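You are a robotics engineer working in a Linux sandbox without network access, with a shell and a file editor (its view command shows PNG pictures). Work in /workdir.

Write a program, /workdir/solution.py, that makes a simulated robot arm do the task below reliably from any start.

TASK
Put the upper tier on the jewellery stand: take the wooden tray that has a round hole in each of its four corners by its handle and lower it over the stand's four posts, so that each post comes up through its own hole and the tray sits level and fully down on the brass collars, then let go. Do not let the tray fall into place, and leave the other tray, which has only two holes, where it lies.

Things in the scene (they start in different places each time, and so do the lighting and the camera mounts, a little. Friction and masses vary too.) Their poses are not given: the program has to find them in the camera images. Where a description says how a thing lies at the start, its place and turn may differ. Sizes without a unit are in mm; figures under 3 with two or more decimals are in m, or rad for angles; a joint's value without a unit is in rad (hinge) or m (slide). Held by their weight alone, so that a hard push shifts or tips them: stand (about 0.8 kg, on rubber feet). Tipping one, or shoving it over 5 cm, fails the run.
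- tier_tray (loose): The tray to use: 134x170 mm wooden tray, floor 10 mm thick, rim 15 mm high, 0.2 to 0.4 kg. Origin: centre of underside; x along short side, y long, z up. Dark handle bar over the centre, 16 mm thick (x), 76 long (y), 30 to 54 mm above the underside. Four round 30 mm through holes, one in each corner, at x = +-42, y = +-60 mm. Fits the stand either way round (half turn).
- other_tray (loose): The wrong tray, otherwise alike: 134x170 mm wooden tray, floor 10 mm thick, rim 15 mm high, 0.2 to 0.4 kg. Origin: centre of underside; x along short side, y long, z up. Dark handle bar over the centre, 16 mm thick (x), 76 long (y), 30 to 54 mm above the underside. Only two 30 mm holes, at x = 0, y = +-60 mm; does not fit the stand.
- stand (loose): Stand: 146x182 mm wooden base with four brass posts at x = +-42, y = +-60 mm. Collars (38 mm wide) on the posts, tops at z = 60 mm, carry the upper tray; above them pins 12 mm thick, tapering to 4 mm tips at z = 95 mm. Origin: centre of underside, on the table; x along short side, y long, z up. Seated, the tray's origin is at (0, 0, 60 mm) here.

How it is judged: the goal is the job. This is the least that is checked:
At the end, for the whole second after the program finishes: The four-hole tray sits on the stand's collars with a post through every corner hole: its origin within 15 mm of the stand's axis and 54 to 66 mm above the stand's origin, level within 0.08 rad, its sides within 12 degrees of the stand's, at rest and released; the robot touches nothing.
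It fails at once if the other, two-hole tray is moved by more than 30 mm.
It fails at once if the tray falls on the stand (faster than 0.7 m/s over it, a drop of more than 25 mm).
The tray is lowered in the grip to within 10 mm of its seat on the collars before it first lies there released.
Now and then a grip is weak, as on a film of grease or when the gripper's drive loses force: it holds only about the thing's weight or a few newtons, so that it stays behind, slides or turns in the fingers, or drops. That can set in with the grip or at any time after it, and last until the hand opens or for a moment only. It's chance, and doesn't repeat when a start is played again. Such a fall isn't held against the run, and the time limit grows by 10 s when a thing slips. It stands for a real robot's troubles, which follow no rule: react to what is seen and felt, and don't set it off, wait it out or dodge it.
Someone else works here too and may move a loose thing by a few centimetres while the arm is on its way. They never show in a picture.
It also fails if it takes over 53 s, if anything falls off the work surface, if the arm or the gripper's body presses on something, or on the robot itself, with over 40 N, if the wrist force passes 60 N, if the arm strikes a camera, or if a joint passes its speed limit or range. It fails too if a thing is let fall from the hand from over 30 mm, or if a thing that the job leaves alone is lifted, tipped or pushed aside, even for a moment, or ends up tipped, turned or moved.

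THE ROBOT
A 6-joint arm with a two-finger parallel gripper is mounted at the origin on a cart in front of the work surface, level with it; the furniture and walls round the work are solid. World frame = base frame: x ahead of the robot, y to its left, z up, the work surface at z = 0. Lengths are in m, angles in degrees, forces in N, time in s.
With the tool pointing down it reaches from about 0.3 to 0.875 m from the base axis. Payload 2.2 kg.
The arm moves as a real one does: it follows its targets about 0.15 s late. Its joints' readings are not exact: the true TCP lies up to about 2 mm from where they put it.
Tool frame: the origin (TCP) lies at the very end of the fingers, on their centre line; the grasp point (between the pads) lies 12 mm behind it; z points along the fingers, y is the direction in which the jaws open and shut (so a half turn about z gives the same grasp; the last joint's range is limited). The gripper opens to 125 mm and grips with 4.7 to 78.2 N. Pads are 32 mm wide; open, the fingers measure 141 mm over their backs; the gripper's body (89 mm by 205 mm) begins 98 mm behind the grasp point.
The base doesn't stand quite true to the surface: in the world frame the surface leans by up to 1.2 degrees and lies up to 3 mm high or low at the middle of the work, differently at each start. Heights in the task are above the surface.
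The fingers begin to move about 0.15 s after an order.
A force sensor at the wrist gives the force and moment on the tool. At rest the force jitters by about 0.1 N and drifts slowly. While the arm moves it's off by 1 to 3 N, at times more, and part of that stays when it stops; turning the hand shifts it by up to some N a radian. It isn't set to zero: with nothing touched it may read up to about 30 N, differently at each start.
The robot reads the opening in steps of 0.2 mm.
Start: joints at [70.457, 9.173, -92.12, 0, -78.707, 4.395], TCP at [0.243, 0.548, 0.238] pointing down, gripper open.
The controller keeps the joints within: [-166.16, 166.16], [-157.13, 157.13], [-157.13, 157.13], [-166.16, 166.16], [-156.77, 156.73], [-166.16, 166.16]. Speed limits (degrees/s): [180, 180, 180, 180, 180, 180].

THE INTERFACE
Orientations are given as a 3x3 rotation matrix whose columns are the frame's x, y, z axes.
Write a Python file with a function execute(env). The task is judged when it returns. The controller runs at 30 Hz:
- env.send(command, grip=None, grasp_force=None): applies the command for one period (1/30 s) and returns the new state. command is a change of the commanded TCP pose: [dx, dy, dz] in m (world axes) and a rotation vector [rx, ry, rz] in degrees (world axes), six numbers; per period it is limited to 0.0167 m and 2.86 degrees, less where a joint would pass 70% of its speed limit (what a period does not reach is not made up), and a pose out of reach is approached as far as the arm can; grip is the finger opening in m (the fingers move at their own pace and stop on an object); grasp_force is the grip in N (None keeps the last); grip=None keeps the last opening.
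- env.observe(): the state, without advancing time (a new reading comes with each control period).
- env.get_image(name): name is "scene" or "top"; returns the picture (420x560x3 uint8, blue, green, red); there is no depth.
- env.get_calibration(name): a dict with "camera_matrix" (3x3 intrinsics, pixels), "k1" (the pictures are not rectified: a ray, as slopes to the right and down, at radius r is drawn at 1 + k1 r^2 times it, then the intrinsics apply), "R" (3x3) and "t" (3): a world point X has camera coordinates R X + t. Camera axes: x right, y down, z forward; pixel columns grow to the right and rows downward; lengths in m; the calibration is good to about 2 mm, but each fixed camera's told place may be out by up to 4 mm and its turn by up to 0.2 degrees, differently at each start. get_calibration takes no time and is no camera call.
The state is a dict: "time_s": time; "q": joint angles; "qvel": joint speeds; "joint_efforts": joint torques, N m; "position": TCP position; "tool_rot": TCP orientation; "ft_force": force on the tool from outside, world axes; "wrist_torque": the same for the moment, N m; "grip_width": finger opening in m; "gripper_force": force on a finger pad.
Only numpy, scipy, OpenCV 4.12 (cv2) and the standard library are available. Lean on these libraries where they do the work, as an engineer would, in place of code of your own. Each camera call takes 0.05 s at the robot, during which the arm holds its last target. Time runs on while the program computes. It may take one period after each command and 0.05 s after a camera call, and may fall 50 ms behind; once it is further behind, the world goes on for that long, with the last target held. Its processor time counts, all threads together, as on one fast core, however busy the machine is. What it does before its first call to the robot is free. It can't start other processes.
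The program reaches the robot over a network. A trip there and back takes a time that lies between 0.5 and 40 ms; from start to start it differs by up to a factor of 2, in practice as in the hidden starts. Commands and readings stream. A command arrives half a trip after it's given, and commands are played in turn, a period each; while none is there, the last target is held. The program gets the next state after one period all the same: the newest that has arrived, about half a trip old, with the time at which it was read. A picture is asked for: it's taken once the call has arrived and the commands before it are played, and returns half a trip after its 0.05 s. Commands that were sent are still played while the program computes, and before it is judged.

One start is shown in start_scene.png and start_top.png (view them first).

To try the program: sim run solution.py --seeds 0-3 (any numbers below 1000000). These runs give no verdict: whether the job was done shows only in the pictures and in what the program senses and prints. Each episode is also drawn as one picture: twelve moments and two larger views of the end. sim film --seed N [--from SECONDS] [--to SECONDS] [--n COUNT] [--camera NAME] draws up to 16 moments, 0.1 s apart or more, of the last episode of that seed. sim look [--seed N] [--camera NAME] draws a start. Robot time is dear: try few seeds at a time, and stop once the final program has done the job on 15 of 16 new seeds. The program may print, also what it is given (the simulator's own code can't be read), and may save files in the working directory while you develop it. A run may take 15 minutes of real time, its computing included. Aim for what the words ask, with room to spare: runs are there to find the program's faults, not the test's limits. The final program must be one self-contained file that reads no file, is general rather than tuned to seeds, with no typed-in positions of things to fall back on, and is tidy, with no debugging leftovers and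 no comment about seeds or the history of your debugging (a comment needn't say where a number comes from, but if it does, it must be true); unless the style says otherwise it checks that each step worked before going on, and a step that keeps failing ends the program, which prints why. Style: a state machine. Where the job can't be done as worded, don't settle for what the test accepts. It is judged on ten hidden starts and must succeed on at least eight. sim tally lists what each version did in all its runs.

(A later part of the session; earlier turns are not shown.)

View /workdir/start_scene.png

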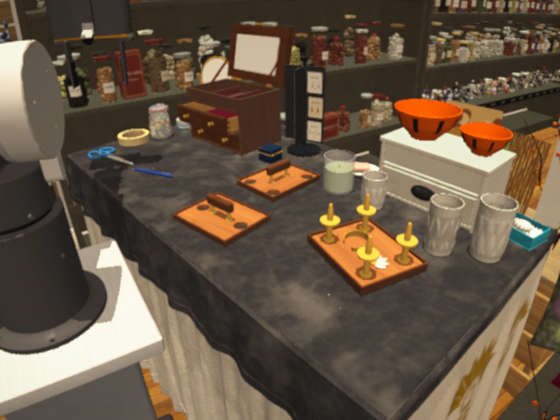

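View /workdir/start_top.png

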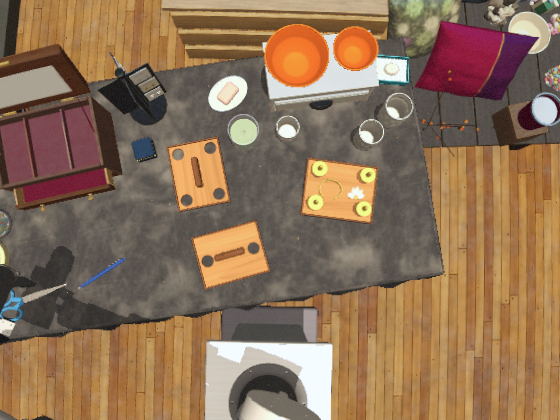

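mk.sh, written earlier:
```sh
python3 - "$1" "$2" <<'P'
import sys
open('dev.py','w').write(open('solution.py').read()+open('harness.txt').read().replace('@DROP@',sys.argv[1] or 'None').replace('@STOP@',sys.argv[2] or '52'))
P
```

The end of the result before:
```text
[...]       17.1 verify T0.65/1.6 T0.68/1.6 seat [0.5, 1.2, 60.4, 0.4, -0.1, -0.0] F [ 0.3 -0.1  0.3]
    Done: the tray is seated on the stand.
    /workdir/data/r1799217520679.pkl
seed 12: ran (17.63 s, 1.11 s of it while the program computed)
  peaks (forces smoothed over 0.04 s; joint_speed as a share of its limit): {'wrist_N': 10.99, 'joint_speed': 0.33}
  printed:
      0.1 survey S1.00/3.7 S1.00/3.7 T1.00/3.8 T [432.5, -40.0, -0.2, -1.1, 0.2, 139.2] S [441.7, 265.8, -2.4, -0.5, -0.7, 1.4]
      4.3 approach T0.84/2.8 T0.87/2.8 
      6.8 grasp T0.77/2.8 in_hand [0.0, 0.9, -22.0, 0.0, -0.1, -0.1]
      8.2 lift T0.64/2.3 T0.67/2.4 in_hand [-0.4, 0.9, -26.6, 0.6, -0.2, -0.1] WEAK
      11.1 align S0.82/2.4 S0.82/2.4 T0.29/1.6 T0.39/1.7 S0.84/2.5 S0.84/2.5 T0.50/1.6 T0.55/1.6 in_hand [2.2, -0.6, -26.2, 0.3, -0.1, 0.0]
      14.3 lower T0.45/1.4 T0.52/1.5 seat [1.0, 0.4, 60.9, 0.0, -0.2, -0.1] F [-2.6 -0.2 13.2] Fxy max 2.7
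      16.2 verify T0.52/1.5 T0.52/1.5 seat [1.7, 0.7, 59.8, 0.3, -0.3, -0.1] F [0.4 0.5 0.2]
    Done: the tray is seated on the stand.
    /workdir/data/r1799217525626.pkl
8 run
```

```bash
cd /workdir; python3 - <<'E'
import pickle,numpy as np
np.set_printoptions(suppress=True,linewidth=200,precision=1)
d=pickle.load(open('/workdir/data/r1799217525626.pkl','rb'))
for s,r in d['log']:
    if s=='lift': print(round(r['time_s'],2),round(r['position'][2]*1e3),r['ft_force'],round(r['gripper_force'],1),round(r['grip_width']*1e3,1))
E
bash mk.sh "('carry',lambda s:np.linalg.norm(s.job.arm.hand[:2,3]-s.job.stand[:2,3])<(.30 if s.job.pickup[1,3]<-.2 else .12))" 50; sim run dev.py --seeds 1,3,4,6 | grep -v -e "^ *[0-9.]* \(release\|carry\) *$"
```

```text
6.83 22 [ 2.6 10.1 -2.1] 70.0 15.6
6.86 22 [ 2.6 10.2 -1.9] 70.0 15.6
6.89 22 [ 2.8 10.1 -2. ] 70.0 15.6
6.92 22 [ 2.7 10.1 -2.1] 70.0 15.6
6.96 22 [ 3.8 10.3 -4.6] 70.0 15.6
6.99 22 [ 4.3 10.2 -6.2] 70.0 15.6
7.03 23 [ 2.8  9.7 -6.4] 70.0 15.6
7.06 24 [ 3.2 10.2 -7.6] 70.0 15.6
7.09 26 [ 3.2 10.2 -6.6] 70.0 15.6
7.12 29 [ 1.6  9.9 -6.6] 70.0 15.6
7.16 33 [ 1.   9.6 -6.9] 70.0 15.6
7.19 38 [ 1.5  9.5 -4.6] 70.0 15.6
7.22 43 [ 2.   9.7 -5.9] 70.0 15.6
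7.26 48 [ 1.7  9.1 -5.3] 70.0 15.6
7.29 54 [ 2.4  9.2 -5.5] 70.0 15.6
7.33 60 [ 3.5  8.6 -5.6] 70.0 15.6
7.36 66 [ 2.6  9.2 -4.7] 70.0 15.6
7.39 72 [ 2.9  8.9 -4.6] 70.0 15.6
7.42 78 [ 3.9  8.5 -3.8] 70.0 15.6
7.46 84 [ 3.2 10.2 -4.2] 70.0 15.6
7.49 91 [ 3.5 10.2 -4.8] 70.0 15.6
7.53 97 [ 3.7  9.8 -5.3] 70.0 15.6
7.56 104 [ 3.8  9.2 -5.8] 70.0 15.6
7.59 110 [ 3.4  9.4 -3. ] 70.0 15.6
7.62 116 [ 2.6 10.2 -3.2] 39.3 15.8
7.66 122 [ 3.   9.7 -4.1] 23.3 16.0
7.69 127 [ 3.   9.6 -3.9] 20.5 16.0
7.72 132 [ 3.6 10.2 -4.8] 70.0 15.8
7.76 137 [ 2.7 10.1 -4. ] 70.0 15.8
7.79 141 [ 3.2 10.7 -4.2] 70.0 15.8
7.83 145 [ 2.9 10.2 -4.1] 70.0 15.8
7.86 148 [ 3.2  9.6 -4.1] 70.0 15.8
7.89 150 [ 3.3  9.8 -4.6] 70.0 15.8
7.92 152 [ 2.9  9.9 -3.8] 70.0 15.8
7.96 153 [ 2.6  9.9 -4.3] 70.0 15.8
7.99 154 [ 2.9  9.8 -4.7] 70.0 15.8
8.03 154 [ 3.   9.5 -5.3] 70.0 15.8
8.06 154 [ 2.6  9.7 -5.3] 70.0 15.8
8.09 155 [ 2.5  9.9 -5.4] 70.0 15.8
8.12 155 [ 2.5  9.9 -5.7] 70.0 15.8
seed 1: ran (32.62 s, 2.52 s of it while the program computed)
  peaks (forces smoothed over 0.04 s; joint_speed as a share of its limit): {'wrist_N': 10.51, 'joint_speed': 0.4}
  printed:
      0.1 survey S1.00/3.7 S1.00/3.7 T0.99/3.7 T [426.1, -317.6, -1.9, 0.9, 0.6, 96.5] S [408.2, 199.9, 0.2, 0.2, 0.9, 1.4]
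      5.3 approach T0.79/2.4 T0.79/2.4 
      7.7 grasp T0.67/2.0 in_hand [0.0, 0.9, -22.3, -0.0, -0.3, 0.0]
      9.2 lift T0.65/2.0 T0.59/1.9 in_hand [0.2, 0.6, -21.6, -0.1, -0.3, 0.1]
    INJECT drop 10.5083
      11.3 carry   WEAK
    11.3 s, carry: the tray has left the fingers
      15.1 withdraw  
      15.2 survey S0.93/3.2 S0.93/3.2 T0.73/1.8 T0.75/2.9 T [409.1, 14.1, 17.0, 1.6, 1.4, -24.8] S [408.1, 199.6, 0.2, 0.2, 0.9, 1.0]
      19.7 approach T0.56/2.1 T0.56/2.1 
      22.2 grasp T0.56/2.1 in_hand [0.0, 0.5, -22.0, 0.1, -0.2, -0.2]
      23.5 lift T0.62/2.3 T0.62/2.3 in_hand [0.1, 0.6, -21.7, 0.1, -0.2, -0.0]
      26.0 align S0.84/2.2 S0.84/2.2 T0.61/1.5 T0.63/1.5 S0.84/2.2 S0.84/2.2 T0.64/1.6 T0.63/1.6 in_hand [1.1, -0.0, -20.9, 0.0, -0.1, -0.2]
      29.3 lower T0.55/1.5 T0.53/1.5 seat [0.1, 0.5, 60.2, 0.2, 0.0, 0.1] F [-1.6 -0.9 12.5] Fxy max 2.6
      31.2 verify T0.58/1.6 T0.58/1.6 seat [0.2, 0.4, 60.1, 0.2, 0.1, 0.1] F [-0.   0.1  0.4]
    Done: the tray is seated on the stand.
    /workdir/data/r1799217655503.pkl
seed 3: ran (45.22 s, 2.6 s of it while the program computed)
  peaks (forces smoothed over 0.04 s; joint_speed as a share of its limit): {'wrist_N': 10.04, 'joint_speed': 0.61}; upsets: ['tier_tray was moved 25 mm at 2.5 s']
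  printed:
      0.1 survey S1.00/3.7 S1.00/3.7 T0.95/3.9 T [436.3, -205.6, -3.0, -0.4, -0.9, 86.2] S [518.8, 223.6, 0.2, 0.2, -0.8, 0.7]
      4.9 approach T0.10/0.3 T0.54/1.6 
    4.9 s, approach: the tray has moved
      5.8 approach T0.58/1.7 T0.58/1.8 
      8.2 grasp T0.58/1.9 in_hand [0.0, 0.7, -21.7, 0.2, -0.5, -0.0]
      9.1 lift  in_hand [0.0, 0.7, -21.7, 0.2, -0.5, -0.0] WEAK
    9.1 s, lift: the tray has left the fingers
      13.9 withdraw  
      14.0 survey S1.00/3.7 S1.00/3.7 T0.95/3.8 T [423.3, -183.5, -3.1, -0.4, -0.8, 86.6] S [518.8, 223.6, 0.2, 0.2, -0.8, 0.7]
      18.4 approach T0.59/1.7 T0.58/1.7 
      20.9 grasp T0.58/1.9 in_hand [0.0, 1.3, -22.2, 0.2, -0.6, -0.2]
      22.3 lift T0.41/1.5 T0.41/1.4 in_hand [-1.0, 0.3, -22.4, 0.4, -0.5, 0.3]
    INJECT drop 23.8583
      24.5 carry   WEAK
    24.5 s, carry: the tray has left the fingers
      29.3 withdraw  
      29.4 survey S0.68/2.5 S0.68/2.5 T0.12/1.3 T0.52/2.3 T [500.5, 191.1, 85.2, 2.8, -26.1, -177.4] S [518.6, 223.4, 0.2, 0.2, -0.8, 0.7]
      33.1 approach T0.44/1.9 T0.44/1.9 
      35.5 grasp T0.50/1.7 in_hand [0.0, 1.0, -22.8, -0.3, -0.1, -0.2]
      36.5 lift T0.37/1.2 T0.35/1.2 in_hand [0.4, 2.0, -22.3, -0.3, -0.2, -0.0]
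      38.5 align S0.84/2.4 S0.71/2.2 T0.44/1.5 T0.42/1.4 S0.79/2.3 S0.85/2.3 T0.40/1.4 T0.42/1.4 in_hand [1.3, 0.7, -22.5, -0.3, -0.1, -0.0]
      41.9 lower T0.42/1.3 T0.42/1.3 seat [1.1, 0.8, 59.4, 0.4, -0.2, -0.2] F [-2.3 -1.2 11. ] Fxy max 3.2
      43.8 verify T0.40/1.3 T0.40/1.3 seat [1.5, 0.5, 59.4, 0.4, -0.2, -0.2] F [0.2 0.1 0.1]
    Done: the tray is seated on the stand.
    /workdir/data/r1799217699110.pkl
seed 4: ran (29.99 s, 2.58 s of it while the program computed)
  peaks (forces smoothed over 0.04 s; joint_speed as a share of its limit): {'wrist_N': 6.77, 'joint_speed': 0.69}
  printed:
      0.1 survey S1.00/3.7 S1.00/3.7 T0.93/3.6 T [369.9, 230.6, 1.9, 0.4, 0.5, 104.9] S [471.7, -36.2, 1.9, -0.2, 0.5, -0.9]
      3.4 approach T0.69/3.2 T0.71/3.2 
      5.8 grasp T0.71/3.2 in_hand [0.0, -0.2, -22.7, -0.1, 0.0, -0.1]
      7.3 lift T0.63/2.8 T0.63/2.9 in_hand [-0.1, -0.0, -22.9, -0.1, -0.1, -0.1]
    INJECT drop 8.425
      9.1 carry   WEAK
    9.1 s, carry: the tray has left the fingers
      12.7 withdraw  
      12.8 survey S0.62/2.5 S0.62/2.5 T0.12/1.4 T0.66/2.7 T [440.8, -3.4, 75.6, 38.8, 1.1, -1.3] S [471.5, -36.1, 1.9, 0.8, 0.3, 179.1]
      17.4 approach T0.44/2.1 T0.44/2.1 
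      19.8 grasp T0.41/1.8 in_hand [0.0, 1.1, -22.8, 0.2, -0.4, 0.0]
      20.8 lift T0.43/1.9 T0.43/1.9 in_hand [0.2, 1.5, -23.0, 0.0, -0.4, 0.0]
      23.3 align S0.76/1.8 S0.76/1.8 T0.61/1.6 T0.56/1.6 S0.68/1.5 S0.68/1.5 T0.56/1.4 T0.56/1.4 in_hand [-0.8, -0.8, -24.8, -0.4, -0.2, 0.1]
      26.6 lower T0.56/1.3 T0.56/1.4 seat [0.2, -0.4, 61.3, 0.1, 0.1, -0.2] F [-1.6 -0.2  8.1] Fxy max 3.0
      28.6 verify T0.61/1.6 T0.61/1.5 seat [1.3, 1.4, 60.2, 0.1, 0.2, -0.1] F [ 0.1 -0.1  0.3]
    Done: the tray is seated on the stand.
    /workdir/data/r1799217671184.pkl
seed 6: ran (33.15 s, 2.51 s of it while the program computed)
  peaks (forces smoothed over 0.04 s; joint_speed as a share of its limit): {'wrist_N': 8.82, 'joint_speed': 0.38}
  printed:
      0.1 survey S1.00/3.6 S1.00/3.6 T1.00/3.7 T [519.6, 55.9, 2.6, 0.4, 0.4, 37.3] S [496.0, -282.8, 1.6, 0.3, 0.5, 12.1]
      4.7 approach T0.71/2.9 T0.71/2.9 
      7.2 grasp T0.71/2.8 in_hand [0.0, 0.2, -22.0, -0.1, 0.1, 0.0]
      8.6 lift T0.69/2.6 T0.67/2.6 in_hand [-0.1, -0.1, -22.0, -0.1, -0.1, 0.1]
    INJECT drop 9.775
      10.5 carry   WEAK
    10.5 s, carry: the tray has left the fingers
      15.2 withdraw  
      15.4 survey S0.57/2.2 S0.57/2.2 T0.61/2.6 T [499.5, -250.4, 87.3, -3.5, 25.2, -166.5] S [496.0, -282.8, 1.6, 0.3, 0.5, 12.1]
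      20.8 approach T0.53/1.9 T0.52/1.9 
      23.2 grasp T0.53/1.8 in_hand [0.0, 0.6, -21.4, -0.0, -0.6, -0.0]
      24.2 lift T0.60/1.9 T0.53/1.9 in_hand [0.0, -0.4, -21.8, 0.3, -0.6, 0.2]
      26.4 align S0.57/1.8 S0.57/1.8 T0.56/1.7 T0.55/1.7 S0.61/1.6 S0.57/1.6 T0.47/1.5 T0.49/1.5 in_hand [-0.2, -0.1, -22.7, -0.4, -0.4, 0.0]
      29.8 lower T0.50/1.4 T0.44/1.4 seat [-0.0, 0.3, 59.9, -0.1, -0.2, -0.0] F [-1.4  1.7 11.3] Fxy max 2.9
      31.7 verify T0.58/1.6 T0.59/1.6 seat [-0.9, -0.2, 59.2, -0.3, -0.2, 0.1] F [0.5 0.  0.2]
    Done: the tray is seated on the stand.
    /workdir/data/r1799217679542.pkl
seed 1 drawn, picture: /workdir/pics/film_30_1.png
seed 3 drawn, picture: /workdir/pics/film_30_3.png
seed 4 drawn, picture: /workdir/pics/film_30_4.png
seed 6 drawn, picture: /workdir/pics/film_30_6.png
4 run
```

View /workdir/pics/film_30_4.png

```bash
cd /workdir; python3 - <<'E'
import pickle,numpy as np
np.set_printoptions(suppress=True,linewidth=200,precision=1)
d=pickle.load(open('/workdir/data/r1799217699110.pkl','rb'))
for s,r in d['log']:
    if 8.2<r['time_s']<9.2: print(round(r['time_s'],2),round(r['position'][2]*1e3),r['ft_force'],round(r['gripper_force'],1),round(r['grip_width']*1e3,1))
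E
cat solution.py | sed -n '/^class Job/,$p'
```

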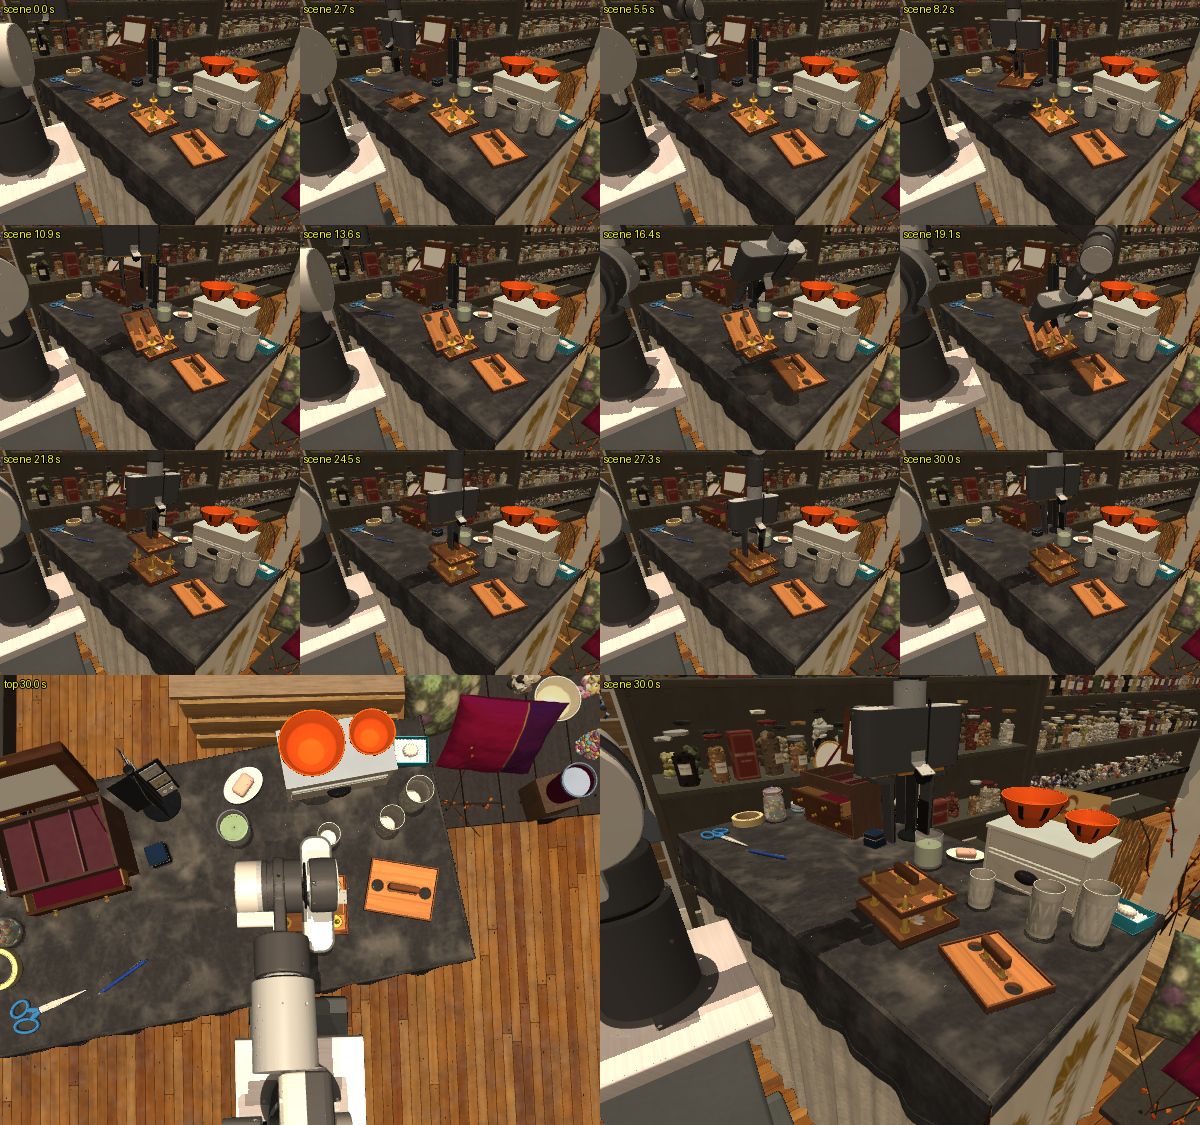

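```text
8.22 18 [ 3.8 -1.6  0.2] 24.9 16.0
8.25 18 [ 3.9 -1.5  0.3] 17.8 16.0
8.28 18 [ 3.9 -1.4  0.3] 16.4 16.0
8.32 18 [ 3.7 -1.8 -0. ] 16.1 16.0
8.35 18 [ 4.9 -1.9 -1.9] 16.0 16.0
8.38 19 [ 4.1 -2.7 -1.5] 16.0 16.0
8.42 20 [ 3.8 -2.7 -2.4] 16.0 16.0
8.45 22 [ 4.  -2.3 -2.2] 16.0 16.0
8.48 24 [ 3.9 -2.  -2.3] 16.0 16.0
8.52 27 [ 4.4 -2.2 -2.1] 16.0 16.0
8.55 31 [ 4.1 -2.  -2.6] 16.0 16.0
8.58 36 [ 4.2 -1.8 -1.7] 16.0 16.0
8.62 41 [ 3.7 -1.4 -1.8] 16.0 16.0
8.65 46 [ 4.3 -0.3 -0.9] 16.0 15.8
8.68 52 [ 4.3 -1.9  0.2] 0.0 11.4
8.72 58 [ 3.6 -1.9 -1.3] 0.0 5.7
8.75 64 [ 2.1 -1.1  1. ] 0.0 2.8
8.78 69 [ 1.9 -1.1  4.5] 0.0 1.4
8.82 70 [ 5.9 -2.2  5.8] 0.0 0.8
8.85 68 [ 6.  -2.2  4.1] 0.0 0.4
8.88 63 [ 5.8 -3.5  0.4] 0.0 0.4
8.92 58 [ 4.  -2.7 -1.6] 0.0 0.4
8.95 54 [ 2.6 -1.3 -2. ] 0.0 0.4
8.98 52 [ 3.6 -1.8 -2. ] 0.0 0.4
9.02 51 [2.2 0.  9.9] 7.2 0.4
9.05 51 [ 4.  -1.   0.2] 0.0 0.4
9.08 51 [ 4.7 -1.2  1.4] 0.6 0.4
9.12 51 [ 3.4 -1.   3.6] 2.0 0.4
9.15 51 [ 3.  -1.5  2.9] 1.4 0.4
9.18 51 [ 2.7 -1.1  3.7] 1.8 0.4
class Job:
    """Each state is a method that returns the next state, or raises StepFailed.

    survey > approach > grasp > lift > carry > align > lower > release > verify
    A tray that sits badly in the hand goes to set_down, a lost one to withdraw.
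    """

    def __init__(self, env):
        self.env = env
        self.arm = Arm(env)
        self.cameras = [Camera(name, env.get_calibration(name)) for name in ("top", "scene")]
        self.park = self.arm.hand
        self.table = self.tray = self.stand = None
        self.pickup = None      # where the tray was last gripped
        self.gripped = None     # the tray's pose in the hand frame when gripped, or after it slipped
        self.in_hand = None     # the same as last seen
        self.first_views = None

    def run(self):
        state, failures = self.survey, Counter()
        while state is not None:
            try:
                state = state()
            except StepFailed as failure:
                name = state.__name__
                failures[name] += 1
                print(f"{self.arm.state['time_s']:.1f} s, {name}: {failure}")
                if failures[name] >= MAX_FAILURES:
                    print(f"Giving up: step '{name}' keeps failing ({failure}).")
                    return
                state = failure.recovery
        print("Done: the tray is seated on the stand.")

    # States

    def survey(self):
        """With the arm out of the way, find the tray and the stand."""
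        views = self.look()
        tray = find_corner_discs(views[0], WOOD, -1, HOLE_RADIUS, FLOOR_Z)
        stand = find_corner_discs(views[0], BRASS, 1, COLLAR_RADIUS, SEAT_Z)
        if self.table is None:
            if tray is None or stand is None:
                raise StepFailed("the tray or the stand is not in view", self.survey)
            self.table, self.first_views = calibrate(views, tray, stand), views
        self.stand = self.find_stand(views, stand)
        self.tray = self.find_tray(views, tray)
        return self.approach

    def approach(self):
        """Bring the open hand over the handle, and see whether the tray is still there."""
        self.tray = self.better_way_round(self.tray)
        above = self.tray @ pose((0, 0, ABOVE_HANDLE_Z))
        self.arm.step(self.arm.target, grip=OPENING)
        if np.linalg.norm(above[:2, 3] - self.arm.hand[:2, 3]) > 0.05:
            self.travel(at_height(self.arm.target, max(self.arm.target[2, 3], self.park[2, 3])), 0.3)
            self.travel(at_height(above, self.park[2, 3]), 0.45)
        self.travel(above, 0.25)
        seen = track_on_table(self.without_stand(self.look()), TRAY, self.tray)
        if seen is None:
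            raise StepFailed("the tray is not under the hand", self.withdraw)
        expected, self.tray = self.tray, seen
        if not close(seen, expected, 0.008, 4):
            raise StepFailed("the tray has moved", self.approach)
        return self.grasp

    def grasp(self):
        self.arm.tare()
        if not self.arm.move(self.tray @ pose((0, 0, GRIP_Z)), 0.06, until=self.touching):
            raise StepFailed("the fingers met something on the way down", self.withdraw)
        self.arm.grip(0.0)
        if not self.arm.holding:
            raise StepFailed("the fingers did not close on the handle", self.withdraw)
        # Closing centres the tray between the fingers, which shows where the cameras see the hand.
        self.tray = self.pickup = refine(self.without_stand(self.look()), TRAY, self.tray, 2 * IN_HAND).pose
        across = between(self.arm.hand, self.tray)[0, 3]
        self.arm.relocate(across * self.arm.hand[:3, 0])
        self.in_hand = self.gripped = between(self.arm.hand, self.tray)
        return self.lift

    def lift(self):
        """Raise the tray clear of the posts, and see whether it came along squarely."""
        rise = max(CARRY_Z - between(self.table, self.tray)[2, 3], 0.06)
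        self.convey(raised(self.tray, rise), 0.2)
        gripped = self.gripped
        self.see_held_tray(self.look())
        if not close(self.in_hand, gripped, 0.006, 4):
            raise StepFailed("the tray has slipped in the fingers", self.set_down)
        return self.carry

    def carry(self):
        self.convey(self.over_stand(CARRY_Z), 0.35)
        return self.align

    def align(self):
        """Line the holes up with the posts, seeing the tray and the stand in the same pictures."""
        for _ in range(5):
            views = self.look()
            stand = track_on_table([view.without_rim(self.tray, TRAY_HALF, RIM_Z) for view in views],
                                   STAND, self.stand)
            if stand is None:
                raise StepFailed("the stand is not under the tray", self.set_down)
            self.stand = stand
            self.see_held_tray(views)
            if close(self.tray, self.over_stand(ENTRY_Z), 0.003, 1.5):
                return self.lower
            nearly_there = close(self.tray, self.over_stand(between(stand, self.tray)[2, 3]), 0.012, 4)
            self.convey(self.over_stand(ENTRY_Z if nearly_there else CARRY_Z), 0.15)
        raise StepFailed("the tray does not line up with the stand", self.set_down)

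    def lower(self):
        """Lower the tray over the posts until the collars carry it."""
        self.arm.tare()
        for height, speed in ((SEAT_Z + 0.008, 0.04), (SEAT_Z - 0.008, 0.015)):
            if not self.arm.move(self.hand_for(self.over_stand(height)), speed,
                                 until=lambda: self.touching() or not self.arm.holding):
                break
        self.see_held_tray(self.look())
        if not self.seated(0.005, 3):
            raise StepFailed("the tray stopped short of the collars", self.back_up)
        return self.release

    def release(self):
        self.arm.grip(OPENING)
        if self.arm.state["grip_width"] < OPENING - 0.01:
            raise StepFailed("the fingers did not open", self.release)
        self.arm.tare()
        self.travel(raised(self.arm.target, 0.10), 0.2)
        return self.verify

    def verify(self):
        fit, _ = track(self.without_stand(self.look()), TRAY, self.tray, IN_HAND, 3 * IN_HAND, 3 * IN_HAND)
        self.tray = fit.pose
        if fit.support < MIN_RAISED_SUPPORT or not self.seated(0.005, 3):
            raise StepFailed("the released tray is not on its seat", self.withdraw)
        return None

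    def back_up(self):
        """Take the tray off the posts again."""
        self.convey(raised(self.arm.hand @ self.in_hand, CARRY_Z - between(self.stand, self.tray)[2, 3]), 0.1)
        return self.align

    def set_down(self):
        """Put the tray back where it was gripped, to grip it anew."""
        self.convey(at_height(self.pickup, self.tray[2, 3]), 0.3)
        self.convey(raised(self.pickup, 0.025), 0.2)
        self.arm.tare()
        self.arm.move(self.hand_for(raised(self.pickup, -0.006)), 0.03, until=self.touching)
        self.arm.grip(OPENING)
        self.tray = self.pickup
        self.arm.tare()
        self.travel(self.tray @ pose((0, 0, ABOVE_HANDLE_Z)), 0.2)
        return self.approach

    def withdraw(self):
        """Open the hand and take the arm out of the cameras' way."""
        self.arm.grip(OPENING)
        self.arm.tare()
        self.travel(at_height(self.arm.target, self.park[2, 3]), 0.3)
        self.travel(self.park, 0.45)
        return self.survey

    # Seeing

    def look(self):
        pictures = [self.env.get_image(camera.name) for camera in self.cameras]
        self.arm.state = self.env.observe()
        return [View(camera, picture) for camera, picture in zip(self.cameras, pictures)]

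    def without_stand(self, views):
        return [view.without_rim(self.stand, STAND_HALF, BASE_Z[1]) for view in views]

    def find_stand(self, views, detected):
        """The stand where its collars were detected, or else (the tray may cover them) where it was."""
        guess = self.stand if detected is None else self.table @ detected
        stand = track_on_table(views, STAND, guess)
        if stand is None and self.stand is None:
            raise StepFailed("the stand's outline is not seen", self.survey)
        return self.stand if stand is None else stand

    def find_tray(self, views, detected):
        """The tray flat on the table where its holes were detected, or else wherever it has fallen."""
        if detected is not None:
            fit = refine(views, TRAY, self.table @ detected, ON_TABLE)
            if fit.support > (MIN_SUPPORT if self.tray is None else 0.8):
                return fit.pose
        if self.tray is not None:
            views = [view.changes_since(first) for view, first in zip(views, self.first_views)]
            centre = pose((*self.tray[:2, 3], 0.05), (0, 0, heading(self.tray)))
            fit = refine(views, TRAY, search(views, TRAY, centre, FALLEN, effort=4), ANYHOW)
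            if (fit.support > MIN_SUPPORT and tilt(fit.pose) < MAX_GRASP_TILT
                    and not has_middle_holes(views[0], fit.pose)):
                return fit.pose
        raise StepFailed("no tray is seen that the hand could take", self.survey)

    def see_held_tray(self, views):
        self.check_grip()
        fit, slipped = track(self.without_stand(views), TRAY, self.arm.hand @ self.gripped,
                             IN_HAND, SLIPPED, LOOSE_IN_HAND)
        if fit.support < MIN_RAISED_SUPPORT:
            raise StepFailed("the tray is not seen in the hand", self.set_down)
        self.tray, self.in_hand = fit.pose, between(self.arm.hand, fit.pose)
        if slipped:
            self.gripped = self.in_hand

    def seated(self, height_error, degrees):
        """Whether the tray was last seen level on the collars, with the posts inside its holes."""
        seat = between(self.stand, self.tray)
        holes = apply(seat, np.c_[POSTS, np.zeros(4)])[:, :2]
        off_centre = np.linalg.norm(holes[:, None] - POSTS, axis=2).min(axis=1).max()
        return (off_centre < HOLE_RADIUS and abs(seat[2, 3] - SEAT_Z) < height_error
                and tilt(seat) < np.radians(degrees))

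    # Moving

    def touching(self):
        return self.arm.feels(TOUCH_FORCE)

    def bumped(self):
        return self.arm.feels(BUMP_FORCE)

    def check_grip(self):
        if not self.arm.holding:
            self.tray = self.arm.hand @ self.in_hand
            raise StepFailed("the tray has left the fingers", self.withdraw)

    def travel(self, goal, speed):
        """Move the empty hand."""
        if close(self.arm.target, goal, 0.002, 0.5):
            return
        if not self.arm.move(goal, speed, until=self.bumped):
            raise StepFailed("the hand bumped into something", self.withdraw)
        self.arm.resync()

    def convey(self, tray_goal, speed):
        """Move the held tray."""
        arrived = self.arm.move(self.hand_for(tray_goal), speed,
                                until=lambda: self.bumped() or not self.arm.holding)
        self.check_grip()
        self.tray = self.arm.hand @ self.in_hand
        if not arrived:
            raise StepFailed("the tray bumped into something", self.back_up)
        self.arm.resync()

    def hand_for(self, tray_goal):
        return tray_goal @ np.linalg.inv(self.in_hand)

    def over_stand(self, height):
        return self.turned_like(self.tray, self.stand) @ pose((0, 0, height))

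    @staticmethod
    def turned_like(tray, stand):
        """The stand's pose, the way round that the wrist reaches with the least turn of the tray."""
        reachable = [way for way in both_ways(stand) if abs(twist(way)) < MAX_TWIST]
        return min(reachable, key=lambda way: gap(tray, way)[1])

    def better_way_round(self, tray):
        """The tray's pose, the way round that needs the least turning to grip and to place."""
        def turning(way):
            return gap(way, self.turned_like(way, self.stand))[1] + 0.7 * abs(twist(way) - twist(self.arm.hand))

        return min((way for way in both_ways(tray) if abs(twist(way)) < MAX_TWIST), key=turning)


def execute(env):
    Job(env).run()
```

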